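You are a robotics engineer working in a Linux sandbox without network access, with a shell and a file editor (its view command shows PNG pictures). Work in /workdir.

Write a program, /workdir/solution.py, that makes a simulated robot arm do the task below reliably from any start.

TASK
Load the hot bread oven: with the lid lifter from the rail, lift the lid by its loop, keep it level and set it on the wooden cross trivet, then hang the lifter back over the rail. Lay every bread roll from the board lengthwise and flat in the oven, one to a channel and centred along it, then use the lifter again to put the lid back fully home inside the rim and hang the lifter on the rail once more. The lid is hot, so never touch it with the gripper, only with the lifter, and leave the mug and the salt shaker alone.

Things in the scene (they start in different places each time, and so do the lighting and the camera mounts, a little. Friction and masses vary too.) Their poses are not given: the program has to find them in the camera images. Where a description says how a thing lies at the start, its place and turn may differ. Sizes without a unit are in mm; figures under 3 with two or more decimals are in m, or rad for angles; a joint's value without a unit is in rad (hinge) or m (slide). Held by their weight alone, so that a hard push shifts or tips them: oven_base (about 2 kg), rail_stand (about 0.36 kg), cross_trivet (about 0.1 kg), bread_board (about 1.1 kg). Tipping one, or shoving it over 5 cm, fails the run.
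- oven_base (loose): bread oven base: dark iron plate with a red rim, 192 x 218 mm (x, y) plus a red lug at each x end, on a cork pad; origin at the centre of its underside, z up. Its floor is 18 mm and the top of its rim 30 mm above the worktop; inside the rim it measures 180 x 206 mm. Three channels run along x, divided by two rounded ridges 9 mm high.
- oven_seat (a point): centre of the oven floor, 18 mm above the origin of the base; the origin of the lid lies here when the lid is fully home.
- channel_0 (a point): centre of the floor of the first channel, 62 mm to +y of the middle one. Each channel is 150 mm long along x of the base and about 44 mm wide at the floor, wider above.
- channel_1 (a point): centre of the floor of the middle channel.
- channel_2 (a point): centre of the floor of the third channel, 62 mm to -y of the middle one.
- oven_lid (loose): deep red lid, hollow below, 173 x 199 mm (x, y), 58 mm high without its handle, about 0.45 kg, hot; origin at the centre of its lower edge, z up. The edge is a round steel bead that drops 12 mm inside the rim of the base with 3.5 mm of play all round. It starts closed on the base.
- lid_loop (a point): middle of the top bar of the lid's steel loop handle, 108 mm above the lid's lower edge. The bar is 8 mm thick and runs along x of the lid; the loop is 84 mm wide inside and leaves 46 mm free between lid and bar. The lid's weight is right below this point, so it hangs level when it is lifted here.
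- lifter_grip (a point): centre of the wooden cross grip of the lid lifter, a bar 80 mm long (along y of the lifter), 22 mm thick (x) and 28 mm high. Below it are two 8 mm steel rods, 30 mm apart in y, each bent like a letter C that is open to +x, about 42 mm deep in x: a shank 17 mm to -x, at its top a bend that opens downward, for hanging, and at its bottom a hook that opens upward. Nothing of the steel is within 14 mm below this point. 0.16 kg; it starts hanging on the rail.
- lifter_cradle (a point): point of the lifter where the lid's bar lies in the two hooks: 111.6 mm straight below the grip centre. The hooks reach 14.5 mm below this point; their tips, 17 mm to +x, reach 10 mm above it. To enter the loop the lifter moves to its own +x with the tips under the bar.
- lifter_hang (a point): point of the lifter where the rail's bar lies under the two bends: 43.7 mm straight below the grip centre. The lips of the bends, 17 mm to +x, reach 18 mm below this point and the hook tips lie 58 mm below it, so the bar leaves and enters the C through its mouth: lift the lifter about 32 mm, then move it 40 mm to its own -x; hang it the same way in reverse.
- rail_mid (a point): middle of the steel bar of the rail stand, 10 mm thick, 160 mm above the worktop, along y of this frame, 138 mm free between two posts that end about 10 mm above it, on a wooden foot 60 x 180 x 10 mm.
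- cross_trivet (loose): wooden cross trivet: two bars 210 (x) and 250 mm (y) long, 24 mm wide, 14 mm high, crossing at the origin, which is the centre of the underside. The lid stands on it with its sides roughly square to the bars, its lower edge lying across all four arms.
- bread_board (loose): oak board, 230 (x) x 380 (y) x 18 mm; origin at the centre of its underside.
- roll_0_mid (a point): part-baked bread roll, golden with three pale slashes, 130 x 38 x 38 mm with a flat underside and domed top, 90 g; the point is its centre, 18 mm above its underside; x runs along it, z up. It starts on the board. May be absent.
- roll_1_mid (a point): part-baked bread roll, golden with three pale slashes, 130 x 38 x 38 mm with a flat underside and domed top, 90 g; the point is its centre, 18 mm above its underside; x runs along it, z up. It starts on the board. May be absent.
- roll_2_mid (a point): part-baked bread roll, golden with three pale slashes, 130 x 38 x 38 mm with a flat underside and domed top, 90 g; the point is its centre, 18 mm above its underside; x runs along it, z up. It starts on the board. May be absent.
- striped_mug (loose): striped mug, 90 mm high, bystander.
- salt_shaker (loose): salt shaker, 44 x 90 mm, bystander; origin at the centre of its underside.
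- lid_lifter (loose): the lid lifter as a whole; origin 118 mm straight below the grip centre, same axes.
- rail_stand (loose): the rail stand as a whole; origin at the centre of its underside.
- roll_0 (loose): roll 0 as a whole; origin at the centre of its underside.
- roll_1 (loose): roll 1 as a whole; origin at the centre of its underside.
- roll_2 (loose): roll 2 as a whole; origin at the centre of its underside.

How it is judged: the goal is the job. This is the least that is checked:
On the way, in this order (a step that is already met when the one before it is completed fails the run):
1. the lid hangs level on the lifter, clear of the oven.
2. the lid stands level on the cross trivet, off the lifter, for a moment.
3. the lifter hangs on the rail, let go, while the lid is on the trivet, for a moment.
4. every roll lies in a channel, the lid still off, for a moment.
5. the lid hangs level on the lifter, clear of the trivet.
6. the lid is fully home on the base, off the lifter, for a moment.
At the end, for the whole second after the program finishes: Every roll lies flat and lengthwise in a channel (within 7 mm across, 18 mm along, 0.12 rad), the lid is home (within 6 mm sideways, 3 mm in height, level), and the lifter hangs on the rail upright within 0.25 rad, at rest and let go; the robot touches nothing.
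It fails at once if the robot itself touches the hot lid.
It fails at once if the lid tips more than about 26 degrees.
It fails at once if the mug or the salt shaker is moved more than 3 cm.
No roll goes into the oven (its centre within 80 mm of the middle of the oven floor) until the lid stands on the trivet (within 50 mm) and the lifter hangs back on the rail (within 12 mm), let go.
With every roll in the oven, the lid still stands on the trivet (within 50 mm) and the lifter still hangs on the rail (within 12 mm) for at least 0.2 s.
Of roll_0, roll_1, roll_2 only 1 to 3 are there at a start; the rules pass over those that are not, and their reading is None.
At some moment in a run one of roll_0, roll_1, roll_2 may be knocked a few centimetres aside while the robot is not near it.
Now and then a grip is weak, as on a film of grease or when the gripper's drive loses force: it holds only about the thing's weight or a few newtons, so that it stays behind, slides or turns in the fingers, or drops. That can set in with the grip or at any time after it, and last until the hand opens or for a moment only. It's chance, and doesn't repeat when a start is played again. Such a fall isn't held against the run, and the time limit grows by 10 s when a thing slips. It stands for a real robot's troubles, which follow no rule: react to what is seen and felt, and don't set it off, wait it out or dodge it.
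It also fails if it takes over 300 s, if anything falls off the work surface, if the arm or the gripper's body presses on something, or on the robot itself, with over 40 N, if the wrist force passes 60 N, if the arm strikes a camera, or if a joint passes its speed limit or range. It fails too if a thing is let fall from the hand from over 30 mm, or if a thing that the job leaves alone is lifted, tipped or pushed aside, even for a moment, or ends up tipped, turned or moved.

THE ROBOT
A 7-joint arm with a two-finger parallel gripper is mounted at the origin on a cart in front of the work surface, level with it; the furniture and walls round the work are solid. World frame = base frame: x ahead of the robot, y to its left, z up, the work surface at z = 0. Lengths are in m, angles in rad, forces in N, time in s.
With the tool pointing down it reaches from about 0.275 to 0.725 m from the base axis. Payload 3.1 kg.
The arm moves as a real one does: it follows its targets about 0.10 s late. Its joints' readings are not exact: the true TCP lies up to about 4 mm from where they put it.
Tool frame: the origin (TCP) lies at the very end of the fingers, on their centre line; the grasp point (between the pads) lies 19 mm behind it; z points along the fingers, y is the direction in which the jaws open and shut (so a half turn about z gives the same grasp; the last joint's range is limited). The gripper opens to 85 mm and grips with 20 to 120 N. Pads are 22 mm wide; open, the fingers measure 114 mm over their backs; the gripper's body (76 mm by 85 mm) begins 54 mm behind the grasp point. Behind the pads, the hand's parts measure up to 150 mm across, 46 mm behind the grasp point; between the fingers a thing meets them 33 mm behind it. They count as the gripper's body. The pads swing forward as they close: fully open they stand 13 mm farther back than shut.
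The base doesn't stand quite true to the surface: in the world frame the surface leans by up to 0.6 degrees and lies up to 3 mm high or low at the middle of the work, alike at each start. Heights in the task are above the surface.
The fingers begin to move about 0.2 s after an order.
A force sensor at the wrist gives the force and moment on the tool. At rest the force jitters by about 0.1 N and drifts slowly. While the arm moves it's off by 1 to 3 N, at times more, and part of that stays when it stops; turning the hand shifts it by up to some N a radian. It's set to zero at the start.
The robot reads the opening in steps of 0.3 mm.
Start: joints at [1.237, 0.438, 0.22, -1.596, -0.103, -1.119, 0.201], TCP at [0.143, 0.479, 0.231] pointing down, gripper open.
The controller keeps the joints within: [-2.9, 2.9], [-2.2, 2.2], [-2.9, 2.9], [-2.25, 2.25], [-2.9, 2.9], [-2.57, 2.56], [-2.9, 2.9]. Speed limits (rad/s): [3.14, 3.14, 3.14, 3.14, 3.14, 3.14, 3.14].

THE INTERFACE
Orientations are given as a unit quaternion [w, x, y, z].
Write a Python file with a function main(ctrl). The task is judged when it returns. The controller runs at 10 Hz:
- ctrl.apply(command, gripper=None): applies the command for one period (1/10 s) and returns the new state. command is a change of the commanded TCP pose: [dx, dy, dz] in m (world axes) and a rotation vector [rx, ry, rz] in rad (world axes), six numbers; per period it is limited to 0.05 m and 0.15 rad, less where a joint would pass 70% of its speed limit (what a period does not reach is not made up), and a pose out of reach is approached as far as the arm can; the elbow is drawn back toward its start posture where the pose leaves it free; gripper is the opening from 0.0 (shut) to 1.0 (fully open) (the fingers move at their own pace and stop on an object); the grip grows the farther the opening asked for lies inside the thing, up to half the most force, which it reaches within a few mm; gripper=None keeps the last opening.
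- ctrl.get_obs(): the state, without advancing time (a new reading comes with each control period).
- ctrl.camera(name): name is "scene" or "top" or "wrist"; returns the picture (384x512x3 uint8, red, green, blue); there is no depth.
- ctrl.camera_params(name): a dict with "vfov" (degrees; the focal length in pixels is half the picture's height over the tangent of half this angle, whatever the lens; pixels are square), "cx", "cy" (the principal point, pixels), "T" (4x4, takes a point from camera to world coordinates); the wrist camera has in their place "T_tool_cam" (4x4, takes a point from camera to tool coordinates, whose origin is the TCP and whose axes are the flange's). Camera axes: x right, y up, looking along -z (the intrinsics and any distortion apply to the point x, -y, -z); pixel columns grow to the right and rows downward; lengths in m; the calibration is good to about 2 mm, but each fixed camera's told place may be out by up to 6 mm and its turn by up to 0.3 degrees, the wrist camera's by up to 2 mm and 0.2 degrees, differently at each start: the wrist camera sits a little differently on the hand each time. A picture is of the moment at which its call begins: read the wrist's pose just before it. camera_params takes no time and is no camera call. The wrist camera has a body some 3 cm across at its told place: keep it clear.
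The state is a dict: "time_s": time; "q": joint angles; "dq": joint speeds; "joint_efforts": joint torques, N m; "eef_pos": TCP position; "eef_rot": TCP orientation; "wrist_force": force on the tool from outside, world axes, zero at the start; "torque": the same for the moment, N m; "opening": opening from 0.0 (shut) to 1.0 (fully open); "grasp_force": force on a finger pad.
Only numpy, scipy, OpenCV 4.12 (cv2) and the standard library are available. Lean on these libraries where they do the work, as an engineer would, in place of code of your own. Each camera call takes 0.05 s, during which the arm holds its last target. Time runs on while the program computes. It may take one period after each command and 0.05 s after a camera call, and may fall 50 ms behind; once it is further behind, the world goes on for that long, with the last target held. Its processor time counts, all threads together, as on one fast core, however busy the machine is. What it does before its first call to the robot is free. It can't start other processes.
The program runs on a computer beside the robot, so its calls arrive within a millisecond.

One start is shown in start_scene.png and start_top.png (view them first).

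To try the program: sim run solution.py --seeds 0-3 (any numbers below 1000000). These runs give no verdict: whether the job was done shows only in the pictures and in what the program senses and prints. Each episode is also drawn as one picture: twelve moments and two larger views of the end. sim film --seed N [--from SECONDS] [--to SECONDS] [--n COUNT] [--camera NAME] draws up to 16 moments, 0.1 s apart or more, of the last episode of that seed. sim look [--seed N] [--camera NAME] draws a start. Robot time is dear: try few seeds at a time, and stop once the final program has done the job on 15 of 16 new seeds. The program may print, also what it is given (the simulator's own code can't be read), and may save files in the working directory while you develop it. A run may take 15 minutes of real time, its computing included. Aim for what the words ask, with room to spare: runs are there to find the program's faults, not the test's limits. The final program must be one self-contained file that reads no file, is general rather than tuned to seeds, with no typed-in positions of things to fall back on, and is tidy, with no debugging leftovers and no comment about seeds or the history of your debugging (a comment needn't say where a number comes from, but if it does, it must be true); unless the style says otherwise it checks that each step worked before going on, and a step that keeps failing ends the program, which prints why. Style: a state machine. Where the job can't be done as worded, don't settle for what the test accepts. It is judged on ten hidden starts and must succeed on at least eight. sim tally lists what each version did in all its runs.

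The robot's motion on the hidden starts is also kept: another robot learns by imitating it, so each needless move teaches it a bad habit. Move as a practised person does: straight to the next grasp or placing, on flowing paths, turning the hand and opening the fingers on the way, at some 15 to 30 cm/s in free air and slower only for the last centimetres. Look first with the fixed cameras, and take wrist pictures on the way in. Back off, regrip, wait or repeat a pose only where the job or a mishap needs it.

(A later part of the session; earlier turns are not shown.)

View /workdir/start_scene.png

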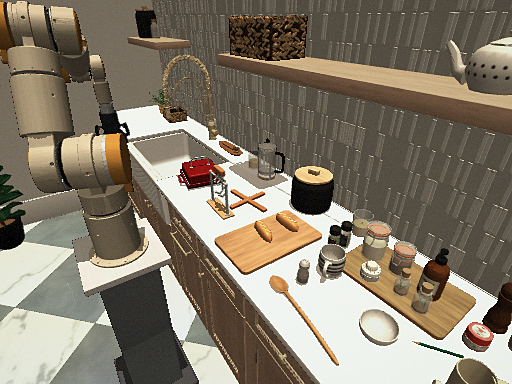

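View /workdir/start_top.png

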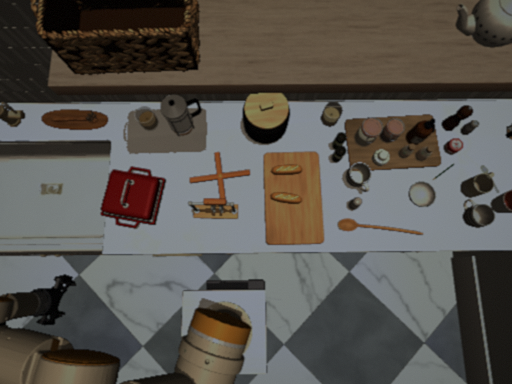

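```bash
cd /workdir && cat p_head.py p_vis.py
```

```bash
cd /workdir && cat p_arm.py; cat dev.py rec.py show.py
```

```bash
cd /workdir && wc p_job.py && sed -n 1,330p p_job.py
```

```bash
cd /workdir && sed -n '331,$p' p_job.py; ls -t d/r_*.pkl | head -30; sim tally
```

```text
"""Load the hot bread oven: lid off with the lifter, rolls in, lid back on.

The top camera finds everything first. Wrist pictures taken on the way in refine each pose by
fitting the outline of the thing's known shape, and show how a thing sits in the hand.
`Job` is the state machine: each state does one step, checks it and returns the next state.
"""
import itertools
from collections import Counter

import cv2
import numpy as np
from numpy.linalg import inv, norm
from scipy.optimize import least_squares
from scipy.spatial.transform import Rotation

cv2.setNumThreads(1)
MM = 0.001


# ---------------------------------------------------------------- poses

def pose(x=0.0, y=0.0, z=0.0, yaw=0.0, pitch=0.0, roll=0.0):
    """4x4 transform: turned by roll (x), pitch (y) and yaw (z), then shifted."""
    T = np.eye(4)
    T[:3, :3] = Rotation.from_euler("xyz", [roll, pitch, yaw]).as_matrix()
    T[:3, 3] = x, y, z
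    return T


def as_values(T, near_yaw=0.0):
    """The arguments of pose() that give T."""
    roll, pitch, yaw = Rotation.from_matrix(T[:3, :3]).as_euler("xyz")
    return np.r_[T[:3, 3], nearest_turn(yaw, near_yaw, 2 * np.pi), pitch, roll]


def nearest_turn(angle, near, period=np.pi):
    return angle + period * np.round((near - angle) / period)


def transform(T, points):
    return np.asarray(points) @ T[:3, :3].T + T[:3, 3]


def raised(T, dz):
    return pose(z=dz) @ T


def at_height(T, z):
    return raised(T, z - T[2, 3])


def tool_pose(obs):
    T = np.eye(4)
    T[:3, :3] = Rotation.from_quat(np.roll(obs["eef_rot"], -1)).as_matrix()
    T[:3, 3] = obs["eef_pos"]
    return T


# ---------------------------------------------------------------- shapes

RAIL_HEIGHT, HANG, CRADLE, HOOK_DEPTH = 0.160, 0.0437, 0.1116, 0.0145
LOOP, LID_TOP, SEAT, CHANNEL_PITCH = 0.108, 0.058, 0.018, 0.062
BOARD_TOP, TRIVET_TOP, ROLL_MIDDLE = 0.018, 0.014, 0.018
RED, WOOD, CRUST = range(3)     # colour maps: log(R/G), log(R/B), log(G/B)
SPHERE = np.array([d / norm(d) for d in itertools.product((-1, 0, 1), repeat=3) if any(d)])


def box(size, centre, radius=0.0):
    """Vertices of a box with rounded edges. All shapes are given in mm and returned in m."""
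    corners = np.array(list(itertools.product((-1, 1), repeat=3))) * (np.array(size) / 2 - radius)
    if radius:
        corners = (corners[:, None] + radius * SPHERE).reshape(-1, 3)
    return (corners + centre) * MM


def rod(a, b, radius):
    return (np.array([a, b])[:, None] + radius * SPHERE).reshape(-1, 3) * MM


def disc(centre, radius):
    a = np.linspace(0, 2 * np.pi, 16, endpoint=False)
    return (centre + radius * np.column_stack([np.cos(a), np.sin(a), 0 * a])) * MM


def loaf():
    points = []
    for x in (-65, -62, -57, -48, -35, -18, 0, 18, 35, 48, 57, 62, 65):
        taper = (1 - abs(x / 65) ** 3.3) ** 0.6
        for a in np.linspace(0, 2 * np.pi, 16, endpoint=False):
            points.append((x, 19.5 * taper * np.cos(a), max(0.0, 14 + 27 * taper * np.sin(a))))
    return np.array(points) * MM


class Part:
    """A convex solid whose outline shows as a step of at least `step` in one colour map.

    A step of 0 marks a part that is not measured and only hides the others."""

    def __init__(self, vertices, colour=WOOD, step=0.0):
        self.vertices, self.colour, self.step = vertices, colour, step


BASE = [Part(box((192, 218, 16), (0, 0, 22), 2), RED, 0.5)]
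BASE += [Part(box((34, 84, 10), (s * 108, 0, 24))) for s in (-1, 1)]
LID = [Part(np.vstack([box((165, 191, 10), (0, 0, 8), 5), box((168, 194, 25), (0, 0, 45.5), 12)]), RED, 0.8),
       Part(rod((-35, 0, 108), (35, 0, 108), 4), RED, -0.8)]
LID += [Part(vertices * (s, 1, 1), RED, -0.8) for s in (-1, 1)
        for vertices in (rod((35, 0, 108), (46, 0, 97), 4), rod((46, 0, 97), (46, 0, 62), 4), disc((46, 0, 59), 10))]
TRIVET = [Part(box(size, (0, 0, 7), 1.5), WOOD, 0.5) for size in ((210, 24, 14), (24, 250, 14))]
BOARD = [Part(box((230, 380, 18), (0, 0, 9), 3), WOOD, 0.5)]
ROLL = [Part(loaf(), CRUST, 0.12)]
FOOT = [Part(box((60, 180, 10), (0, 0, 5), 1.5), WOOD, 0.4)]
STAND = FOOT + [Part(rod((0, -75, 160), (0, 75, 160), 5), WOOD, -0.4)]
STAND += [Part(rod((0, s * 75, 10), (0, s * 75, 163), 7)) for s in (-1, 1)]
GRIP = [Part(box((22, 80, 28), (0, 0, 0), 6), CRUST, 0.2)]


def hand_parts(opening):
    """Rough solids of the gripper in the tool frame, which mask it in wrist pictures."""
    half, back = 42.5 * opening, 13 * opening ** 2
    parts = [Part(box((26, 150, 30), (0, 0, -88)))]
    for s in (-1, 1):
        parts.append(Part(box((23, 10, 40), (0, s * (half + 4), -21 - back))))
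        parts.append(Part(np.vstack([box((26, 26, 10), (0, s * (half + 13), -44 - back)),
                                     box((38, 56, 10), (0, s * 46, -92))])))
    return parts


def put(parts, T):
    return [(part, T) for part in parts]


def rigid(parts, frame=np.eye(4)):
    """Model of a solid thing; its values are the arguments of pose(), taken in `frame`."""
    return lambda values: put(parts, frame @ pose(*values))


def closed_oven(values):
    base = pose(*values)
    return put(BASE, base) + put(LID, raised(base, SEAT))


def hung_lifter(values):
    """Model of the stand and the lifter: x, y, z, yaw, the lifter's place along the rail, its lean."""
    stand = pose(*values[:4])
    return put(STAND, stand) + put(GRIP, stand @ pose(0, values[4], RAIL_HEIGHT, 0, values[5]) @ pose(z=HANG))


# ---------------------------------------------------------------- pictures

class View:
    """One picture with its camera, as colour maps that shadows hardly change."""

    def __init__(self, image, params, obs):
        if "T" in params:
            self.T, self.hand = np.array(params["T"]), []
        else:
            tool = tool_pose(obs)
            self.T, self.hand = tool @ np.array(params["T_tool_cam"]), put(hand_parts(obs["opening"]), tool)
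        self.size = np.array(image.shape[1::-1])
        self.focal = image.shape[0] / 2 / np.tan(np.radians(params["vfov"]) / 2)
        self.centre = np.array([params["cx"], params["cy"]])
        r, g, b = cv2.split(cv2.log(image.astype(np.float32) + 4))
        self.maps = [cv2.GaussianBlur(m, (0, 0), 0.8) for m in (r - g, r - b, g - b)]

    def project(self, points):
        local = (points - self.T[:3, 3]) @ self.T[:3, :3]
        return self.centre + self.focal * local[..., :2] * (1, -1) / np.maximum(-local[..., 2:], MM)

    def silhouette(self, part, T):
        """The vertices on the part's outline, and their pixels."""
        pixels = self.project(transform(T, part.vertices))
        hull = cv2.convexHull(pixels.astype(np.float32), returnPoints=False)[:, 0]
        return part.vertices[hull], pixels[hull]

    def outline(self, placed, others=()):
        """Points along the unhidden outlines of the placed parts: (part's index, points, outward normals)."""
        solids = list(placed) + list(others) + self.hand
        hulls = [self.silhouette(part, T) for part, T in solids]
        heights = [transform(T, part.vertices.mean(0))[2] for part, T in solids]
        found = []
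        for i, (part, T) in enumerate(placed):
            if not part.step:
                continue
            vertices, pixels = (np.vstack([a, a[:1]]) for a in hulls[i])
            edges = np.diff(pixels, axis=0)
            lengths = norm(edges, axis=1)
            run = np.r_[0, np.cumsum(lengths)]
            at = np.arange(1.0, run[-1], max(2.5, run[-1] / 120))
            edge = np.searchsorted(run, at) - 1
            points = np.column_stack([np.interp(at, run, c) for c in vertices.T])
            normals = edges[edge, ::-1] * (1, -1) / lengths[edge, None]
            uv = self.project(transform(T, points))
            keep = np.all((uv > 4) & (uv < self.size - 5), axis=1)
            for j, (other, _) in enumerate(solids):
                merges = other.colour == part.colour and other.step * part.step > 0
                if j != i and (merges or heights[j] > heights[i] - 8 * MM):
                    keep &= outside(hulls[j][1], uv) > (0 if merges else 2)
            if keep.any():
                found.append((i, points[keep], normals[keep]))
        return found

    def step(self, part, pixels, normals):
        """The colour step across an outline, as a share of the step the part should show."""
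        colours = self.maps[part.colour]
        return (sample(colours, pixels - 1.5 * normals) - sample(colours, pixels + 1.5 * normals)) / part.step


def sample(image, pixels):
    grid = pixels.astype(np.float32).reshape(len(pixels), -1, 2)
    return cv2.remap(image, grid, None, cv2.INTER_LINEAR).reshape(pixels.shape[:-1])


def outside(polygon, pixels):
    """How far the pixels lie outside a convex polygon (negative inside)."""
    edges = np.roll(polygon, -1, axis=0) - polygon
    normals = edges[:, ::-1] * (1, -1) / (norm(edges, axis=1, keepdims=True) + 1e-9)
    return (pixels @ normals.T - (polygon * normals).sum(1)).max(1)


def align(view, model, guesses, reach, others=()):
    """The guess that best lays the model's outlines on the picture, with x and y shifted within `reach`."""
    steps = np.linspace(-reach, reach, 2 * min(round(reach / (2 * MM)), 10) + 1)
    shifts = np.array([(x, y, 0) for x in steps for y in steps])
    best, best_score = None, -np.inf
    for guess in guesses:
        placed = model(guess)
        score = -norm(shifts, axis=1)
        for i, points, normals in view.outline(placed, others):
            part, T = placed[i]
            pixels = view.project(transform(T, points[::2])[None] + shifts[:, None])
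            score = score + np.clip(view.step(part, pixels, normals[::2]), 0, 1).sum(1)
        if score.max() > best_score:
            best, best_score = np.array(guess, float), score.max()
            best[:2] += shifts[score.argmax(), :2]
    return best


def find_edges(view, placed, others, reach):
    """Edges within `reach` pixels of the predicted outlines, and how many were looked for."""
    offsets = np.arange(-reach, reach + 0.1, 0.5)
    matches, sought = [], 0
    for i, points, normals in view.outline(placed, others):
        part, T = placed[i]
        uv = view.project(transform(T, points))
        steps = view.step(part, uv[:, None] + offsets[:, None] * normals[:, None], normals[:, None])
        strongest = (steps * (1 - 0.4 * np.abs(offsets) / reach)).argmax(1)
        near = np.clip(strongest[:, None] + np.arange(-4, 5), 0, len(offsets) - 1)
        peak = np.take_along_axis(steps, near, 1)
        weights = np.maximum(peak - 0.5 * peak.max(1, keepdims=True), 1e-9)
        at = (weights * offsets[near]).sum(1) / weights.sum(1)
        good = (peak.max(1) > 0.5) & (np.abs(at) < reach - 0.75)
        sought += len(points)
        if good.any():
            matches.append((i, points[good], normals[good], (uv + at[:, None] * normals)[good]))
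    return matches, sought


def fit(view, model, guess, sigma, others=(), reach=0.0):
    """Fit a model's outlines to a picture, starting from `guess`, which is trusted to `sigma`.

    model(values) gives a list of (part, pose). With `reach`, x and y are first searched that far.
    Returns the values and the share of the expected outline that was found."""
    start = align(view, model, [guess], reach, others) if reach else np.array(guess, float)
    count = len(start)

    def misfit(scaled):
        placed = model(start + scaled * sigma)
        return np.concatenate([scaled] + [((view.project(transform(placed[i][1], points)) - seen) * normals).sum(1)
                                          for i, points, normals, seen in matches])

    def loss(squares):
        """Cauchy for the edges, plain squares for the trust in the guess."""
        rho = np.array([np.log1p(squares), 1 / (1 + squares), 0 * squares])
        rho[0, :count], rho[1, :count] = squares[:count], 1
        return rho

    scaled = np.zeros(count)
    for pixels in (6, 3.5):
        matches, sought = find_edges(view, model(start + scaled * sigma), others, pixels)
        result = least_squares(misfit, scaled, loss=loss, f_scale=pixels / 5, max_nfev=5)
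        scaled = result.x
    return start + scaled * sigma, np.sum(np.abs(result.fun[count:]) < 1.5) / max(sought, 24)


class Plan:
    """A picture redrawn as a map of a level plane, for finding things without a guess."""

    CELL = 4 * MM

    def __init__(self, view, height, centre, half):
        self.view = view
        self.xs, self.ys = (np.arange(c - h, c + h, self.CELL) for c, h in zip(centre, half))
        self.pixels = view.project(np.stack(np.broadcast_arrays(self.xs[None], self.ys[:, None], height), -1))
        self.red, self.crust = sample(view.maps[RED], self.pixels), sample(view.maps[CRUST], self.pixels)

    def covered(self, placed, margin=0):
        """The cells in which the placed parts are seen, grown (or shrunk) by `margin` cells."""
        mask = np.zeros(self.view.size[::-1], np.uint8)
        for part, T in placed:
            corners = np.clip(self.view.silhouette(part, T)[1], -5000, 5000)
            cv2.fillConvexPoly(mask, np.round(corners).astype(np.int32), 1)
        grow = cv2.dilate if margin > 0 else cv2.erode
        return grow(sample(mask, self.pixels), np.ones((3, 3)), iterations=abs(margin)) > 0

    def search(self, image, parts):
        """Where the parts' footprint best covers the image, with nothing round it: x, y, yaw, score."""
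        half = int(max(norm(part.vertices[:, :2], axis=1).max() for part in parts) / self.CELL) + 5
        best = (0.0, 0.0, 0.0, -np.inf)
        for yaw in np.linspace(-np.pi / 2, np.pi / 2, 24, endpoint=False):
            inner = np.zeros((2 * half + 1, 2 * half + 1), np.float32)
            for part in parts:
                cells = transform(pose(yaw=yaw), part.vertices)[:, :2] / self.CELL + half
                cv2.fillConvexPoly(inner, cv2.convexHull(np.round(cells * 16).astype(np.int32)), 1, shift=4)
            band = cv2.dilate(inner, np.ones((7, 7))) - inner
            match = cv2.filter2D(image.astype(np.float32), -1, inner / inner.sum() - band / band.sum(),
                                 borderType=cv2.BORDER_CONSTANT)
            _, score, _, (i, j) = cv2.minMaxLoc(match)
            if score > best[3]:
                best = (self.xs[i], self.ys[j], yaw, score)
        return best

    def crust_colour(self, board, others):
        """How much each cell looks like a roll: on the board, where glare matters, and off it."""
        clear = ~self.covered(list(others) + self.view.hand, 1) & (self.red < 0.9)
        on = (self.covered(board, -2) & clear).astype(np.float32)
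        local = cv2.GaussianBlur(self.crust * on, (0, 0), 10) / (cv2.GaussianBlur(on, (0, 0), 10) + 1e-6)
        return (np.clip((self.crust - local) / 0.15, -0.4, 0.8) * on,
                np.clip(self.crust / 0.2 - 1.5, 0, 1) * (clear & ~self.covered(board, 2)))
```

```text


# ---------------------------------------------------------------- motion

PERIOD = 0.1
FAST, CARRY, NEAR, SLOW, GENTLE = 0.28, 0.22, 0.15, 0.08, 0.04      # m/s
TURN_RATE = 1.35            # rad/s
BLEND = 7                   # periods averaged: about one swing of the hanging lid, which this cancels
STROKE = 0.085
FLIP = pose(roll=np.pi)     # the hand frame is the tool frame turned so that z points up the wrist


class Mishap(Exception):
    """A step did not work; `resume` is the state that deals with it, None if there is none."""

    def __init__(self, reason, resume=None):
        super().__init__(reason)
        self.resume = resume


class Arm:
    """Leads the hand after a point that runs along straight legs; averaging rounds the corners.

    go() returns when that point arrives, a moment before the hand, so legs flow into each other."""

    def __init__(self, ctrl):
        self.ctrl = ctrl
        self.obs = ctrl.get_obs()
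        self.sent = as_values(self.hand) * (1, 1, 1, 1, 0, 0)
        self.wanted = self.sent.copy()
        self.trail = [self.wanted] * BLEND
        self.trim = np.zeros(6)
        self.opening = None
        self.width = None           # of the thing in the hand
        self.on_loss = None         # state to go to if it slips out
        self.on_weak = None         # state to go to if the grip goes weak before the hand passes `weak_below`
        self.weak_below = 0.0

    @property
    def hand(self):
        return tool_pose(self.obs) @ FLIP

    @property
    def lead(self):
        return pose(*self.trail[-1])

    @property
    def gap(self):
        return self.obs["opening"] * STROKE

    @property
    def weak(self):
        return self.obs["grasp_force"] < 15

    def jaws(self, gap):
        self.opening = gap / STROKE

    def look(self, camera="wrist"):
        obs = self.ctrl.get_obs()
        return View(self.ctrl.camera(camera), self.ctrl.camera_params(camera), obs)

    def tick(self, lead=None):
        """One control period."""
        self.trail = self.trail[1:] + [self.trail[-1] if lead is None else lead]
        previous, self.wanted = self.wanted, np.mean(self.trail, axis=0)
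        target = self.wanted + self.trim
        turn = Rotation.from_matrix(pose(*target)[:3, :3] @ pose(*self.sent)[:3, :3].T).as_rotvec()
        self.obs = self.ctrl.apply(np.r_[target[:3] - self.sent[:3], turn], gripper=self.opening)
        self.sent = target
        if norm(self.obs["wrist_force"]) < 9:
            # The arm runs one period late; what error is left at low speed is trimmed away.
            pace = norm((self.wanted - previous) * (1, 1, 1, 0.2, 0.2, 0.2)) / PERIOD
            error = previous - as_values(self.hand, previous[3])
            limit = np.repeat((0.008, 0.02), 3)
            self.trim = np.clip(self.trim + 0.25 * error / (1 + (pace / 0.06) ** 2), -limit, limit)
        self.watch_grip()

    def watch_grip(self):
        if self.width is None:
            return
        if self.gap < self.width - 4 * MM:
            self.width = None
            raise Mishap("the load slipped out of the fingers", self.on_loss)
        if self.hand[2, 3] > self.weak_below:
            self.on_weak = None
        if self.on_weak and self.weak:
            raise Mishap("the grip went weak", self.on_weak)

    def leads(self, hand, speed):
        start = self.trail[-1]
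        leg = as_values(hand, start[3]) - start
        count = max(1, round(norm(leg[:3]) / speed / PERIOD), int(np.ceil(norm(leg[3:]) / TURN_RATE / PERIOD)))
        return [start + leg * i / count for i in range(1, count + 1)]

    def go(self, hand, speed):
        for lead in self.leads(hand, speed):
            self.tick(lead)

    def wait(self, periods):
        for _ in range(periods):
            self.tick()

    def halt(self):
        self.trail = [self.wanted] * BLEND

    def lower(self, hand, speed):
        """Go down to a pose and all but arrive there. Stops and returns True if something is met."""
        pushes = [self.obs["wrist_force"][2]]
        for lead in self.leads(hand, speed) + [None] * (BLEND - 2):
            self.tick(lead)
            if self.obs["wrist_force"][2] > np.median(pushes) + 3:
                self.wanted[2] = self.hand[2, 3] + 0.5 * MM
                self.halt()
                return True
            pushes.append(self.obs["wrist_force"][2])
        return False

    def close(self, gap, width, on_loss):
        """Close the fingers; True if they stop on something of about this width."""
        self.jaws(gap)
        self.wait(3)
        for _ in range(10):
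            if self.obs["grasp_force"] > 15 or self.gap < width - 5 * MM:
                break
            self.tick()
        if abs(self.gap - width) < 5 * MM:
            self.width, self.on_loss = self.gap, on_loss
        return self.width is not None

    def release(self, gap):
        self.width = self.on_weak = None
        self.jaws(gap)
        self.wait(2)


def lattice(size, centre):
    """Points about 12 mm apart that fill a box."""
    axes = [np.linspace(c - s / 2, c + s / 2, int(s / 12) + 2) for s, c in zip(size, centre)]
    return np.array(list(itertools.product(*axes))) * MM


# In the hand frame, opened for a roll: the camera, the body, then each finger, link and knuckle.
HAND_POINTS = np.vstack([lattice((34, 34, 0), (70, -11, 126)), lattice((76, 85, 0), (0, 0, 73))] + [
    lattice(size, (0, s * y, z)) for s in (-1, 1)
    for size, y, z in (((22, 14, 0), 32, 3), ((28, 24, 0), 42, 42), ((38, 30, 0), 55, 62))])


def clearance(hand, placed):
    """The least distance from the hand to the placed parts, each taken as a box standing on the worktop."""
    least = np.inf
    for part, T in placed:
        points = transform(inv(T) @ hand, HAND_POINTS)
        beyond = np.maximum(part.vertices.min(0) * (1, 1, 0) - (0, 0, 1) - points, points - part.vertices.max(0))
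        least = min(least, (norm(np.maximum(beyond, 0), axis=1) + np.minimum(beyond.max(1), 0)).min())
    return least
import sys,inspect,traceback; sys.path.insert(0,'/workdir')
import numpy as np
from rec import Rec
import solution as S
def main(c):
    c=Rec(c); f0=S.fit
    def fit(views,model,guess,*a,**k):
        r=f0(views,model,guess,*a,**k); fr=sys._getframe(1)
        c.notes.append(('fit',c.last['time_s'],len(c.pics)-1,fr.f_code.co_name,fr.f_lineno,np.array(guess),(r[0].copy(),)+tuple(r[1:]),[(p.vertices,p.colour,p.step,T) for p,T in model(r[0])])); return r
    S.fit=fit
    g0=S.Arm.leads
    def go(s,*a,**k):
        fr=sys._getframe(2); c.notes.append(('go',c.last['time_s'],fr.f_code.co_name,fr.f_lineno,S.as_values(a[0]))); return g0(s,*a,**k)
    S.Arm.leads=go
    try:
        S.main(c)
        c.camera('top')
    except Exception: print(traceback.format_exc())
    finally: c.save('r')
"""dev harness: records everything the program senses"""
import pickle, os, time, numpy as np
class Rec:
    def __init__(s,c): s.c=c; s.log=[]; s.pics=[]; s.notes=[]; s.last=None
    def apply(s,cmd,gripper=None):
        o=s.c.apply(cmd,gripper=gripper); s.log.append((np.array(cmd),gripper,o)); s.last=o
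        if np.linalg.norm(o['wrist_force'])>25: s.save('r',0)
        return o
    def get_obs(s): s.last=s.c.get_obs(); return s.last
    def camera(s,n):
        o=s.c.get_obs(); im=s.c.camera(n); s.pics.append((n,o,im,s.c.camera_params(n))); return im
    def camera_params(s,n): return s.c.camera_params(n)
    def save(s,tag,say=1):
        k='%s_%05d'%(tag,int(abs(s.c.camera_params('top')['T'][0][3])*1e7)%100000)
        pickle.dump(dict(log=s.log,pics=s.pics,notes=s.notes),open(f'/workdir/d/{k}.pkl','wb'))
        if say: print('saved',k)
import sys,pickle
from solution import *
from dv import draw,tile
np.set_printoptions(precision=4,suppress=True,linewidth=190)
d=pickle.load(open(f'd/{sys.argv[1]}.pkl','rb')); mode=sys.argv[2]
t0,t1=(float(sys.argv[3]),float(sys.argv[4])) if len(sys.argv)>3 else (0,999)
if 'f' in mode:
    for n in d['notes']:
        if n[0]=='fit' and t0<=n[1]<=t1: print('%5.1f p%d %s:%d'%n[1:5],n[6][0],'d',((n[6][0]-n[5])*1000).round(1),round(n[6][1],2))
if 'l' in mode:
    go=[n for n in d['notes'] if n[0] in('go','say')]
    for cmd,g,o in d['log']:
        while go and go[0][1]<o['time_s']:
            n=go.pop(0)
            if t0<=n[1]<=t1: print('   ->',*n[2:])
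        if t0<=o['time_s']<=t1: print('%5.2f'%o['time_s'],(as_values(tool_pose(o)@FLIP)*1000).round(1),o['wrist_force'].round(1),(o['torque']).round(2),'%.1f %.1f'%(o['opening']*85,o['grasp_force']))
if 'p' in mode:
    ims=[]
    for i,(n,o,im,p) in enumerate(d['pics']):
        if not t0<=o['time_s']<=t1: continue
        v=View(im,p,o); im=im[...,::-1].copy()
        for nn in d['notes']:
            if nn[0]=='fit' and nn[2]==i:
                pl=[(Part(*a[:3]),a[3]) for a in nn[7]]
                for j,pts,_ in v.outline(pl):
                    for u in v.project(transform(pl[j][1],pts)): im[int(round(u[1])),int(round(u[0]))]=(0,255,0)
        if 'h' in mode:
            for pp,T in v.hand: cv2.polylines(im,[v.silhouette(pp,T)[1].astype(np.int32)],True,(255,255,0))
        cv2.putText(im,f"{i} t={o['time_s']:.1f}",(5,15),0,.55,(255,60,0),2); ims.append(im)
    tile(ims,4 if len(ims)>9 else 3)
```

```text
  546  2984 26169 p_job.py


# ---------------------------------------------------------------- the job

UNDER_BAR = 0.025       # this far below their carrying height the hooks pass between the lid and its bar
BESIDE = -0.044         # this far along its own x the lifter is clear of a bar
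MOUTH = 0.034           # this far above its hanging height the lifter's mouth passes the rail
LID_TRAVEL = 0.09       # height of the lid's edge while it is carried
OVER_STAND = 0.27       # height of the fingertips crossing the stand and the hung lifter
OVER_RAIL = 0.305       # the same with the lifter in the hand
OVER_LOOP = 0.26        # the same where only the lid's loop is in the way
SHELF_SAFE = 0.53       # up to this x the raised wrist clears the wall shelf
WRIST, WRIST_REACH = 0.36, 0.715        # fingertips to wrist joint, and how far out that joint can go
LIFTER_GAP, ROLL_GAP = 0.056, 0.050
# The hand leans back on the lifter, which keeps the wrist clear of the shelf over the trivet.
LIFTER_GRASP = pose(yaw=-np.pi / 2, pitch=-0.1) @ pose(z=-0.019)
ROLL_GRASP = 0.011      # fingertips above the roll's underside
ATTEMPTS = 4


class Job:
    def __init__(self, ctrl):
        self.arm = Arm(ctrl)
        self.oven = self.lid = self.trivet = self.board = None      # each x, y, z, yaw
        self.rail = None            # the values of hung_lifter()
        self.oven_side = 0          # +1 if the oven stands to the left of the rail, -1 if to the right
        self.rolls = []             # x, y, z, yaw of the rolls still to load; the first is in work
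        self.channels = []          # the channels they go to, counted away from the rail
        self.filled = []
        self.hold = np.eye(4)       # the hand's pose in the frame of the thing it holds
        self.sling = np.eye(4)      # how the carried lid lies off the middle of the hooks
        self.seat_error = np.zeros(4)

    def run(self):
        state, mishaps = self.survey, Counter()
        while state:
            try:
                state = state()
            except Mishap as mishap:
                self.arm.halt()
                self.arm.on_weak = None
                key = state.__name__, len(self.rolls)
                mishaps[key] += 1
                print(f"{self.arm.obs['time_s']:.1f} s, {state.__name__}: {mishap}")
                if mishap.resume is None or mishaps[key] >= ATTEMPTS:
                    print(f"Stopped: {state.__name__} cannot be completed, as {mishap}.")
                    return
                state = mishap.resume
        print("Done: the oven is loaded and closed, and the lifter is on the rail.")

    @property
    def loaded(self):
        return not self.rolls

    # ---- the first look

    def survey(self):
        top = self.arm.look("top")
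        plan = Plan(top, 0.02, (0.52, 0.0), (0.28, 0.56))
        sigma = (0.01, 0.01, 0.0005, 0.1)

        def locate(name, image, parts, model, extras=((),)):
            x, y, yaw, _ = plan.search(image, parts)
            guesses = [(x, y, 0, yaw + turn, *extra) for turn in np.linspace(-0.27, 0.27, 7) for extra in extras]
            guess = align(top, model, guesses, 0.02)
            values, share = fit(top, model, guess, sigma + (0.01, 0.02)[:len(guess) - 4])
            if share < 0.5:
                raise Mishap(f"the {name} is not seen", self.survey)
            return values

        red = np.clip(plan.red / 0.4 - 1.5, 0, 1)
        wood = np.clip((plan.crust - np.percentile(plan.crust, 25)) / 0.25, 0, 1) * (1 - red)
        wood *= np.hypot(plan.xs[None], plan.ys[:, None]) < 0.8
        self.oven = locate("oven", red, BASE, closed_oven)
        self.board = locate("board", wood, BOARD, rigid(BOARD))
        wood *= ~plan.covered(put(BOARD, pose(*self.board)), 1)
        self.trivet = locate("trivet", wood, TRIVET, rigid(TRIVET))
        wood *= ~plan.covered(put(TRIVET, pose(*self.trivet)), 1)
        self.rail = locate("lifter's stand", wood, FOOT, hung_lifter, [(s, 0) for s in (-0.024, 0, 0.024)])
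        self.lid = self.oven + (0, 0, SEAT, 0)
        self.oven_side = np.sign(self.oven[1] - self.rail[1])
        self.rolls = []
        while len(self.rolls) < 3:
            roll = self.search_roll(top, self.board[:2], 0.23, self.rolls, anywhere=False)
            if roll is None:
                break
            self.rolls.append(fit(top, rigid(ROLL), roll, sigma)[0])
        if not self.rolls:
            raise Mishap("no roll is seen on the board", self.survey)
        self.rolls.sort(key=lambda roll: abs(roll[0] - self.rail[0]))
        self.channels = sorted((0, 1, -1)[:len(self.rolls)], reverse=True)
        return self.reach_lifter

    # ---- routes

    def travel(self, hand, gap=None):
        """Go to a pose, in an arc over the stand if that lies on the way, opening to `gap` on the last leg."""
        arm = self.arm
        start = arm.trail[-1]
        goal = as_values(hand, start[3])
        leg = goal - start
        edges = np.sort((self.rail[1] + np.array([-0.13, 0.13]) - start[1]) / (leg[1] or MM))
        if edges[1] > 0 and edges[0] < 1:
            vias = [start + share * leg for share in np.clip(edges, 0, 1)]
            vias = [np.r_[min(via[0], SHELF_SAFE), via[1], OVER_STAND, via[3:]] for via in vias
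                    if via[2] < OVER_STAND - 0.015]
            for via in vias:
                self.duck(via)
                arm.go(pose(*via), FAST)
            if vias and edges[1] > 1 and goal[2] < 0.2:
                arm.wait(3)     # about to go down close beside the stand: do not cut the corner
        if gap:
            arm.jaws(gap)
        self.duck(goal)
        arm.go(hand, FAST)

    def duck(self, goal):
        """Between a high pose and one far out, keep the wrist low while it is under the shelf."""
        start = self.arm.trail[-1]
        if max(start[0], goal[0]) > 0.645 and min(start[0], goal[0]) < 0.6 and max(start[2], goal[2]) > 0.16:
            via = start + (goal - start) * (0.6 - start[0]) / (goal[0] - start[0])
            via[2] = min(via[2], 0.16)
            self.arm.go(pose(*via), FAST)

    # ---- the lifter

    def hung(self, along=0.0):
        """The lifter's pose on the rail; its mouth faces the robot."""
        return pose(*self.rail[:4]) @ pose(0, along, RAIL_HEIGHT + HANG, np.pi)

    def held(self):
        """The present pose of the thing in the hand."""
        return self.arm.hand @ inv(self.hold)

    def see_hung_lifter(self, view, reach):
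        values, share = fit(view, hung_lifter, self.rail, (0.01, 0.01, 0.003, 0.1, 0.01, 0.05), reach=reach)
        grip_share = fit(view, lambda _: hung_lifter(values)[-1:], [0], 1)[1]
        seen = share > 0.55 and grip_share > 0.5 and abs(values[5]) < 0.2
        if seen:
            self.rail = values
        return seen

    def track_lifter(self, view, noise):
        """Measure how far the lifter has moved in the fingers and allow for it if that exceeds `noise`."""
        model, sigma = rigid(GRIP, self.held()), (0.002, 0.005, 0.01, MM, MM, 0.03)
        offset, share = fit(view, model, np.zeros(6), sigma)
        if share < 0.8:
            guesses = [(0, y, z, 0, 0, 0) for y in (-0.006, 0, 0.006) for z in (-0.008, -0.02)]
            other, other_share = max((fit(view, model, guess, sigma) for guess in guesses), key=lambda f: f[1])
            if other_share > share + 0.2:
                offset, share = other, other_share
        if abs(offset[5]) < 0.06:
            offset[5] = 0
        moved = norm(offset[:3]) + 0.04 * abs(offset[5])
        if share < 0.6 or moved < noise:
            return 0.0
        if noise:
            print(f"{self.arm.obs['time_s']:.1f} s: the lifter has slid {moved / MM:.0f} mm in the fingers")
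        self.hold = inv(pose(*offset)) @ self.hold
        return moved

    def close_on_lifter(self):
        if not self.arm.close(0.0, 0.021, self.find_lifter):
            raise Mishap("the fingers missed the lifter's grip", self.find_lifter)
        self.hold = LIFTER_GRASP
        self.track_lifter(self.arm.look(), 0)

    def reach_lifter(self):
        arm = self.arm
        self.travel(raised(self.hung(self.rail[4]) @ LIFTER_GRASP, 0.10), LIFTER_GAP)
        self.see_hung_lifter(arm.look(), 0.016)
        arm.go(raised(self.hung(self.rail[4]) @ LIFTER_GRASP, 0.045), NEAR)
        view = arm.look()
        if not self.see_hung_lifter(view, 0.008):
            raise Mishap("the lifter is not seen on the rail", self.reach_lifter)
        if not self.loaded:
            self.trivet[2] = self.rail[2]
            self.trivet = fit(view, rigid(TRIVET), self.trivet, (0.01, 0.01, 0.0005, 0.1), reach=0.016)[0]
        return self.take_lifter

    def take_lifter(self):
        arm = self.arm
        arm.go(self.hung(self.rail[4]) @ LIFTER_GRASP, 0.1)
        arm.wait(BLEND - 2)
        self.close_on_lifter()
        lifter = self.held()
        self.rail[2] = lifter[2, 3] - RAIL_HEIGHT - HANG
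        arm.on_weak, arm.weak_below = self.retake_lifter, arm.hand[2, 3] + 0.02
        arm.go(raised(arm.lead, MOUTH + 0.002), SLOW)
        if self.track_lifter(arm.look(), 0.006):
            raise Mishap("the lifter stays behind on the rail", self.retake_lifter)
        arm.go(arm.lead @ inv(self.hold) @ pose(x=BESIDE - 0.004) @ self.hold, 0.1)
        return self.reach_loop

    def retake_lifter(self):
        self.arm.lower(self.hung(self.rail[4]) @ pose(z=0.002) @ self.hold, SLOW)
        self.arm.release(LIFTER_GAP)
        return self.take_lifter

    def find_lifter(self):
        arm = self.arm
        arm.release(LIFTER_GAP)
        arm.go(at_height(arm.lead, max(arm.lead[2, 3], OVER_STAND)), NEAR)
        self.travel(raised(self.hung(self.rail[4]) @ LIFTER_GRASP, 0.085))
        arm.wait(BLEND)
        if not self.see_hung_lifter(arm.look(), 0.016):
            raise Mishap("the lifter has fallen, and it can only be taken from the rail")
        return self.take_lifter

    def hang_lifter(self):
        arm = self.arm

        def at(x, z):
            return self.hung() @ pose(x, 0, z) @ self.hold

        height = (OVER_RAIL if self.loaded else OVER_LOOP) + self.hold[2, 3] - LIFTER_GRASP[2, 3]
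        arm.go(at_height(arm.lead, height), CARRY)
        arm.go(at_height(at(BESIDE, 0), height), FAST)
        arm.go(at(BESIDE, MOUTH), NEAR)
        view = arm.look()
        self.track_lifter(view, 0.006)
        stand, share = fit(view, rigid(FOOT), self.rail[:4], (0.005, 0.005, 0.0001, 0.05),
                           put(GRIP, self.held()), 0.016)
        if share > 0.6:
            self.rail[:4] = stand
        arm.go(at(BESIDE + 0.012, MOUTH), GENTLE)
        arm.go(at(0, MOUTH), SLOW)
        arm.go(at(0, 0.014), SLOW)
        arm.lower(at(0, 0.0015), GENTLE)
        arm.release(LIFTER_GAP)
        arm.go(at_height(arm.lead, OVER_STAND), NEAR)
        if self.loaded:
            arm.wait(BLEND)
        self.rail[4:] = 0
        if not self.see_hung_lifter(arm.look(), 0.004):
            arm.wait(BLEND)
            if not self.see_hung_lifter(arm.look(), 0.016):
                raise Mishap("the lifter did not stay on the rail")
        return None if self.loaded else self.pick_roll

    # ---- the lid

    def cradling(self, lid, x=0.0, z=0.0):
        """The lifter's pose with a lid at this pose in its hooks, shifted by its own x and z."""
        return pose(*lid[:4]) @ pose(z=LOOP + CRADLE, yaw=np.pi / 2) @ pose(x, 0, z)

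    def move_lifter(self, lid, x, z, speed):
        self.arm.go(self.cradling(lid, x, z) @ self.hold, speed)

    def see_lid(self, view, reach):
        """Refine the pose of the lid where it stands."""
        sigma, lifter = (0.01, 0.01, 0.003, 0.05), put(GRIP, self.held())
        if self.loaded:
            lid, share = fit(view, rigid(LID), self.lid, sigma, lifter, reach)
            if share > 0.6:
                self.lid = lid
        else:
            oven, share = fit(view, closed_oven, self.oven, sigma, lifter, reach)
            if share > 0.6:
                self.oven, self.lid = oven, oven + (0, 0, SEAT, 0)
        return share > 0.6

    def see_slung_lid(self, view):
        """Measure how the lid lies in the hooks; False unless it hangs there about level."""
        cradle = self.held() @ pose(z=-CRADLE, yaw=-np.pi / 2)
        others = put(GRIP, self.held()) + put(BASE[:1], pose(*self.oven))
        offset, share = fit(view, lambda v: put(LID, cradle @ pose(*v) @ pose(z=-LOOP)), as_values(self.sling),
                            (0.005, 0.003, 0.004, 0.03, 0.03, 0.05), others)
        if share < 0.55 or np.abs(offset[1:3]).max() > 0.008 or np.abs(offset[4:]).max() > 0.2:
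            return False
        # Its swing about the bar averages out; a tilt along the bar stays, and the hand can level it.
        self.sling = pose(*offset[:4], offset[4] if abs(offset[4]) > 0.025 else 0)
        return True

    def reach_loop(self):
        arm = self.arm
        height = OVER_LOOP if self.loaded else OVER_RAIL
        arm.go(at_height(arm.lead, height), CARRY)
        arm.go(at_height(self.cradling(self.lid, BESIDE) @ self.hold, height), FAST)
        self.see_lid(arm.look(), 0.016)
        self.move_lifter(self.lid, BESIDE, 0.005, NEAR)
        view = arm.look()
        slid = self.track_lifter(view, 0.004)
        if not self.see_lid(view, 0.008):
            raise Mishap("the lid is not seen", self.reach_loop)
        self.move_lifter(self.lid, BESIDE, -UNDER_BAR, SLOW)
        if slid > 0.008 or arm.weak:
            arm.wait(BLEND - 2)
            raise Mishap("the lifter is not held well enough to carry the lid", self.regrip_lifter)
        return self.lift_lid

    def lift_lid(self):
        arm = self.arm
        arm.on_weak, arm.weak_below = self.regrip_lifter, (self.cradling(self.lid, 0, 0.03) @ self.hold)[2, 3]
        self.move_lifter(self.lid, 0, -UNDER_BAR, 0.07)
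        self.move_lifter(self.lid, 0, 0.035, 0.07)
        if self.track_lifter(arm.look(), 0.004):
            raise Mishap("the lifter slides under the lid's weight", self.regrip_lifter)
        self.move_lifter(self.lid, 0, LID_TRAVEL - self.lid[2], 0.1)
        view = arm.look()
        if self.track_lifter(view, 0.004) > 0.008:
            raise Mishap("the lifter slides under the lid's weight", self.regrip_lifter)
        self.sling = np.eye(4)
        if not self.see_slung_lid(view):
            raise Mishap("the lid does not hang level in the hooks", self.leave_loop)
        return self.carry_lid

    def regrip_lifter(self):
        """Stand the lifter on the lid, between the loosened fingers, and take it again."""
        arm = self.arm
        standing = LID_TOP + HOOK_DEPTH - LOOP
        x = (inv(self.cradling(self.lid)) @ arm.lead @ inv(self.hold))[0, 3]
        arm.lower(self.cradling(self.lid, x, standing + 0.001) @ self.hold, 0.05)
        arm.release(0.036)
        arm.go(self.cradling(self.lid, x, standing + 0.003) @ LIFTER_GRASP, SLOW)
        arm.wait(BLEND - 2)
        self.close_on_lifter()
        self.move_lifter(self.lid, x, -UNDER_BAR, SLOW)
        arm.wait(2)
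        return self.lift_lid

    def leave_loop(self):
        self.arm.lower(self.cradling(self.lid, 0, -UNDER_BAR) @ self.hold, 0.05)
        self.move_lifter(self.lid, BESIDE, -UNDER_BAR, SLOW)
        return self.reach_loop

    def lid_goal(self):
        return self.oven + (0, 0, SEAT, 0) if self.loaded else self.trivet + (0, 0, TRIVET_TOP, 0)

    def move_lid(self, lid, speed):
```

```text
        lifter = pose(*lid) @ pose(z=LOOP) @ inv(self.sling) @ pose(z=CRADLE, yaw=np.pi / 2)
        self.arm.go(lifter @ self.hold, speed)

    def carry_lid(self):
        """Round the far side of the stand. No pictures here: their pauses would set the lid swinging."""
        start, goal = self.lid, self.lid_goal()
        post = transform(pose(*self.rail[:4]), (0, self.oven_side * 0.075, 0))
        y = post[1] + self.oven_side * 0.14
        share = np.clip((y - start[1]) / (goal[1] - start[1]), 0, 1)
        x, _, _, yaw = start + share * (goal - start)
        if x < post[0] + 0.128:
            self.move_lid((post[0] + 0.128, y, LID_TRAVEL, np.clip(yaw, -0.06, 0.06)), CARRY)
        self.move_lid((goal[0], goal[1], LID_TRAVEL, goal[3]), CARRY)
        return self.set_lid

    def set_lid(self):
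        arm = self.arm
        goal = self.lid_goal()
        aim = goal - self.seat_error
        self.move_lid(aim + (0, 0, 0.033, 0), 0.09)
        self.move_lid(aim + (0, 0, 0.015, 0), GENTLE)
        view = arm.look()
        before = self.sling
        slid = self.track_lifter(view, 0.004)
        self.see_slung_lid(view)
        if self.loaded and (slid or norm(as_values(inv(before) @ self.sling) * (1, 1, 0, 0.1, 0.1, 0)) > 0.003):
            arm.halt()
            self.move_lid(aim + (0, 0, 0.022, 0), GENTLE)
            arm.wait(BLEND - 2)
        self.move_lid(aim - (0, 0, UNDER_BAR, 0), 0.045)
        view = arm.look()
        self.track_lifter(view, 0.004)
        base = put(BASE, pose(*self.oven)) if self.loaded else []
        lid, share = fit(view, lambda v: base + put(LID, pose(*v)), np.r_[goal, 0, 0],
                         (0.005, 0.005, 0.006, 0.03, 0.04, 0.04), put(GRIP, self.held()))
        error = lid - np.r_[goal, 0, 0]
        play = 0.005 if self.loaded else 0.012
        if share < 0.5 or np.abs(error[:2]).max() > play or error[2] > 0.006 or np.abs(error[4:]).max() > 0.04:
            self.seat_error += np.clip(0.7 * error[:4] * (1, 1, 0, 1), -0.02, 0.02) * (share > 0.5)
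            raise Mishap("the lid does not sit level in its place", self.raise_lid)
        self.seat_error = np.zeros(4)
        self.lid = lid[:4]
        self.move_lifter(self.lid, BESIDE - 0.002, -UNDER_BAR, SLOW)
        return self.hang_lifter

    def raise_lid(self):
        self.arm.go(raised(self.arm.lead, 0.055), SLOW)
        return self.set_lid

    # ---- the rolls

    def channel(self, index):
        return pose(*self.oven) @ pose(0, self.oven_side * index * CHANNEL_PITCH, SEAT)

    def support(self, x, y):
        """The height of what a roll at this place lies on."""
        for thing, half, top in ((self.lid, (0.086, 0.1), LID_TOP), (self.oven, (0.096, 0.109), SEAT),
                                 (self.board, (0.115, 0.19), BOARD_TOP)):
            if np.all(np.abs(transform(inv(pose(*thing)), (x, y, 0))[:2]) < half):
                return thing[2] + top
        return self.rail[2]

    def on_board(self, roll):
        return np.all(np.abs(transform(inv(pose(*self.board)), roll[:3])[:2]) < (0.1, 0.18))

    def other_rolls(self, rolls):
        poses = [pose(*roll) for roll in rolls] + [self.channel(index) for index in self.filled]
        return [(ROLL[0], T) for T in poses]

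    def see_roll(self, view, guess, reach):
        """The roll's pose if it is seen near the guess, otherwise None."""
        if guess is None:
            return None
        flat = self.on_board(guess)
        guess = np.r_[guess[:2], self.board[2] + BOARD_TOP if flat else guess[2], guess[3]]
        roll, share = fit(view, rigid(ROLL), guess, (0.01, 0.01, 0.0005 if flat else 0.006, 0.1), reach=reach)
        return roll if share > 0.6 else None

    def search_roll(self, view, centre, half, known, anywhere=True):
        """Search a square of the worktop for a roll other than the known ones: its rough pose, or None."""
        level = BOARD_TOP + ROLL_MIDDLE
        plan = Plan(view, level, centre, (half, half))
        wooden = put(TRIVET, pose(*self.trivet)) + hung_lifter(self.rail)
        on_board, off_board = plan.crust_colour(put(BOARD, pose(*self.board)), self.other_rolls(known) + wooden)
        x, y, yaw, score = plan.search(on_board + anywhere * off_board, ROLL)
        if score < 0.18:
            return None
        z, eye = self.support(x, y), view.T[:3, 3]
        x, y, _ = eye + (np.array([x, y, level]) - eye) * (eye[2] - z - ROLL_MIDDLE) / (eye[2] - level)
        return np.array([x, y, z, yaw])

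    def see_rolls(self, view):
        """Refine the rolls' poses, follow the one in work if it has moved, and look for any that was missed."""
        if self.on_board(self.rolls[0]):
            board, share = fit(view, rigid(BOARD), self.board, (0.01, 0.01, 0.005, 0.05), reach=0.016)
            if share > 0.6:
                self.board = board
        expected = self.rolls[0]
        seen = [self.see_roll(view, roll, 0.02) for roll in self.rolls]
        self.rolls = [old if new is None else new for old, new in zip(self.rolls, seen)]
        if seen[0] is None:
            roll = self.see_roll(view, self.search_roll(view, expected[:2], 0.14, self.rolls[1:]), 0.008)
            if roll is None:
                raise Mishap("the roll is no longer where it lay", self.find_roll)
            print(f"{self.arm.obs['time_s']:.1f} s: the roll has moved {norm(roll[:2] - expected[:2]) / MM:.0f} mm")
            self.rolls[0] = roll
        free = {0, 1, -1} - set(self.channels + self.filled)
        if free and len(self.rolls) == 1:
            missed = self.see_roll(view, self.search_roll(view, self.board[:2], 0.22, self.rolls, False), 0.008)
            if missed is not None:
                self.rolls.append(missed)
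                self.channels.append(max(free))

    def plan_grasp(self, roll):
        """The hand's pose in the roll's frame: plain and central unless reach or something near forbids it."""
        hot = put(LID, pose(*self.lid))
        rim = [Part(box(size, (s * x, s * y, 15))) for s in (-1, 1)
               for size, x, y in (((6, 218, 30), 93, 0), ((192, 6, 30), 0, 106))]
        things = hung_lifter(self.rail) + put(rim, pose(*self.oven)) + self.other_rolls(self.rolls[1:])
        turn = nearest_turn(roll[3], np.pi / 2 if self.on_board(roll) else self.arm.trail[-1][3]) - roll[3]
        options = itertools.product((0, 0.015, -0.015, 0.03, -0.03), (0, 0.15, -0.15, 0.3, -0.3), (0, np.pi))
        best, best_cost = None, np.inf
        for along, lean, flip in sorted(options, key=lambda o: abs(o[0]) + 0.04 * abs(o[1]) + 0.005 * o[2]):
            cost = abs(along) + 0.04 * abs(lean) + 0.005 * flip
            if cost >= best_cost:
                break
            grasp = pose(along, 0, ROLL_GRASP, turn + flip, lean)
            hand = pose(*roll) @ grasp
            bearing = np.arctan2(hand[1, 3], hand[0, 3])
            if abs(as_values(hand, bearing)[3] - bearing) > 2.6 or clearance(hand, hot) < 0.008:
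                continue
            cost += 10 * max(0, 0.002 - clearance(hand, things))
            cost += 10 * max(0, norm(transform(hand, (0, 0, WRIST))[:2]) - WRIST_REACH)
            if cost < best_cost:
                best, best_cost = grasp, cost
        if best_cost > 0.15:
            raise Mishap("the roll lies where the hand cannot safely get at it")
        return best

    def pick_roll(self):
        arm = self.arm

        def at(z):
            return raised(pose(*self.rolls[0]) @ grasp, z)

        grasp = self.plan_grasp(self.rolls[0])
        self.travel(at(0.07), ROLL_GAP)
        self.see_rolls(arm.look())
        grasp = self.plan_grasp(self.rolls[0])
        arm.go(at(0.045), 0.1)
        roll = self.see_roll(arm.look(), self.rolls[0], 0.008)
        if roll is not None:
            self.rolls[0] = roll
        if arm.lower(at(0), 0.09) and arm.hand[2, 3] > at(0.008)[2, 3]:
            raise Mishap("a finger came down on something", self.find_roll)
        if not arm.close(0.030, 0.037, self.find_roll):
            raise Mishap("the fingers missed the roll", self.find_roll)
        self.hold = raised(grasp, arm.hand[2, 3] - at(0)[2, 3])
        arm.on_weak, arm.weak_below = self.put_back_roll, arm.hand[2, 3] + 0.06
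        arm.go(at(0.06), CARRY)
        return self.place_roll

    def put_back_roll(self):
        self.arm.lower(pose(*self.rolls[0]) @ raised(self.hold, 0.002), SLOW)
        return self.find_roll

    def find_roll(self):
        """Look for the roll in work below the hand, then over the oven, the board and the middle."""
        arm = self.arm
        arm.release(ROLL_GAP)
        arm.go(at_height(arm.lead, max(arm.lead[2, 3], self.rolls[0][2] + 0.08)), NEAR)
        middle = (self.rail[0] + 0.05, self.rail[1])
        for place in (None, self.oven, self.board, middle):
            if place is not None:
                self.travel(pose(min(place[0], SHELF_SAFE), place[1], OVER_STAND))
            arm.wait(BLEND)
            view = arm.look()
            roll = self.see_roll(view, self.search_roll(view, arm.hand[:2, 3], 0.28, self.rolls[1:]), 0.008)
            if roll is not None:
                self.rolls[0] = roll
                return self.pick_roll
        raise Mishap("the roll is nowhere to be seen")

    def place_roll(self):
        arm = self.arm
        turn = nearest_turn(as_values(self.hold)[3], 0) - as_values(self.hold)[3]
        self.hold = pose(yaw=turn) @ self.hold      # either end of the roll may point forward

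        def at(z):
            return raised(self.channel(self.channels[0]) @ self.hold, z)

        self.travel(at(0.08))
        arm.go(at(0.05), NEAR)
        view = arm.look()
        offset, share = fit(view, rigid(ROLL, self.held()), np.zeros(5), (0.008, 0.003, 0.005, 0.02, 0.05))
        if share > 0.6:
            self.hold = pose(-offset[0], -offset[1], max(0, -offset[2] - 0.002)) @ self.hold
        oven, share = fit(view, rigid(BASE), self.oven, (0.005, 0.005, 0.003, 0.05), put(ROLL, self.held()), 0.008)
        if share > 0.6:
            self.oven = oven
        arm.go(at(0.014), 0.1)
        arm.lower(at(0.001), GENTLE)
        arm.release(ROLL_GAP - 0.002)
        arm.go(at(0.09), CARRY)
        slot = self.channel(self.channels[0])
        offset, share = fit(arm.look(), rigid(ROLL, slot), np.zeros(4), (0.01, 0.005, 0.003, 0.1))
        if share < 0.6 or np.any(np.abs(offset) > (0.012, 0.005, 0.01, 0.08)):
            self.rolls[0] = as_values(slot)[:4]
            raise Mishap("the roll does not lie well in its channel", self.find_roll)
        self.rolls.pop(0)
        self.filled.append(self.channels.pop(0))
        return self.reach_lifter if self.loaded else self.pick_roll


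def main(ctrl):
    Job(ctrl).run()
d/r_22364.pkl
d/r_17040.pkl
d/r_76951.pkl
d/r_67882.pkl
d/r_46846.pkl
d/r_08526.pkl
d/r_18239.pkl
d/r_05457.pkl
d/r_04451.pkl
d/r_48010.pkl
d/r_79600.pkl
d/r_98507.pkl
d/r_60387.pkl
d/r_50014.pkl
d/r_17452.pkl
d/r_72164.pkl
d/r_26144.pkl
d/r_06963.pkl
d/r_68926.pkl
d/r_21117.pkl
version 1, grab.py: 8 runs, on seeds 0-7; peak wrist force 0 N, highest fall 0 mm, largest shift of a thing to be left alone 0 mm
version 2, ex1.py: 2 runs, on seeds 0-1; peak wrist force 4 N, highest fall 0 mm, largest shift of a thing to be left alone 0 mm
version 3, grab.py: 32 runs, on seeds 100-131; peak wrist force 0 N, highest fall 0 mm, largest shift of a thing to be left alone 1 mm
version 4, dev.py: 2 runs, on seeds 0-1; peak wrist force 62 N, highest fall 0 mm, largest shift of a thing to be left alone 0 mm
version 5, dev.py: 4 runs, on seeds 0-3; peak wrist force 12 N, highest fall 1 mm, largest shift of a thing to be left alone 0 mm
version 6, dev.py: 8 runs, on seeds 4-11; peak wrist force 19 N, highest fall 1 mm, largest shift of a thing to be left alone 0 mm
version 7, drop.py: 4 runs, on seeds 0-3; peak wrist force 37 N, highest fall 182 mm, largest shift of a thing to be left alone 0 mm
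version 8, dev.py: 8 runs, on seeds 12-19; peak wrist force 60 N, highest fall 23 mm, largest shift of a thing to be left alone 0 mm
The program as it stands hasn't run.
```

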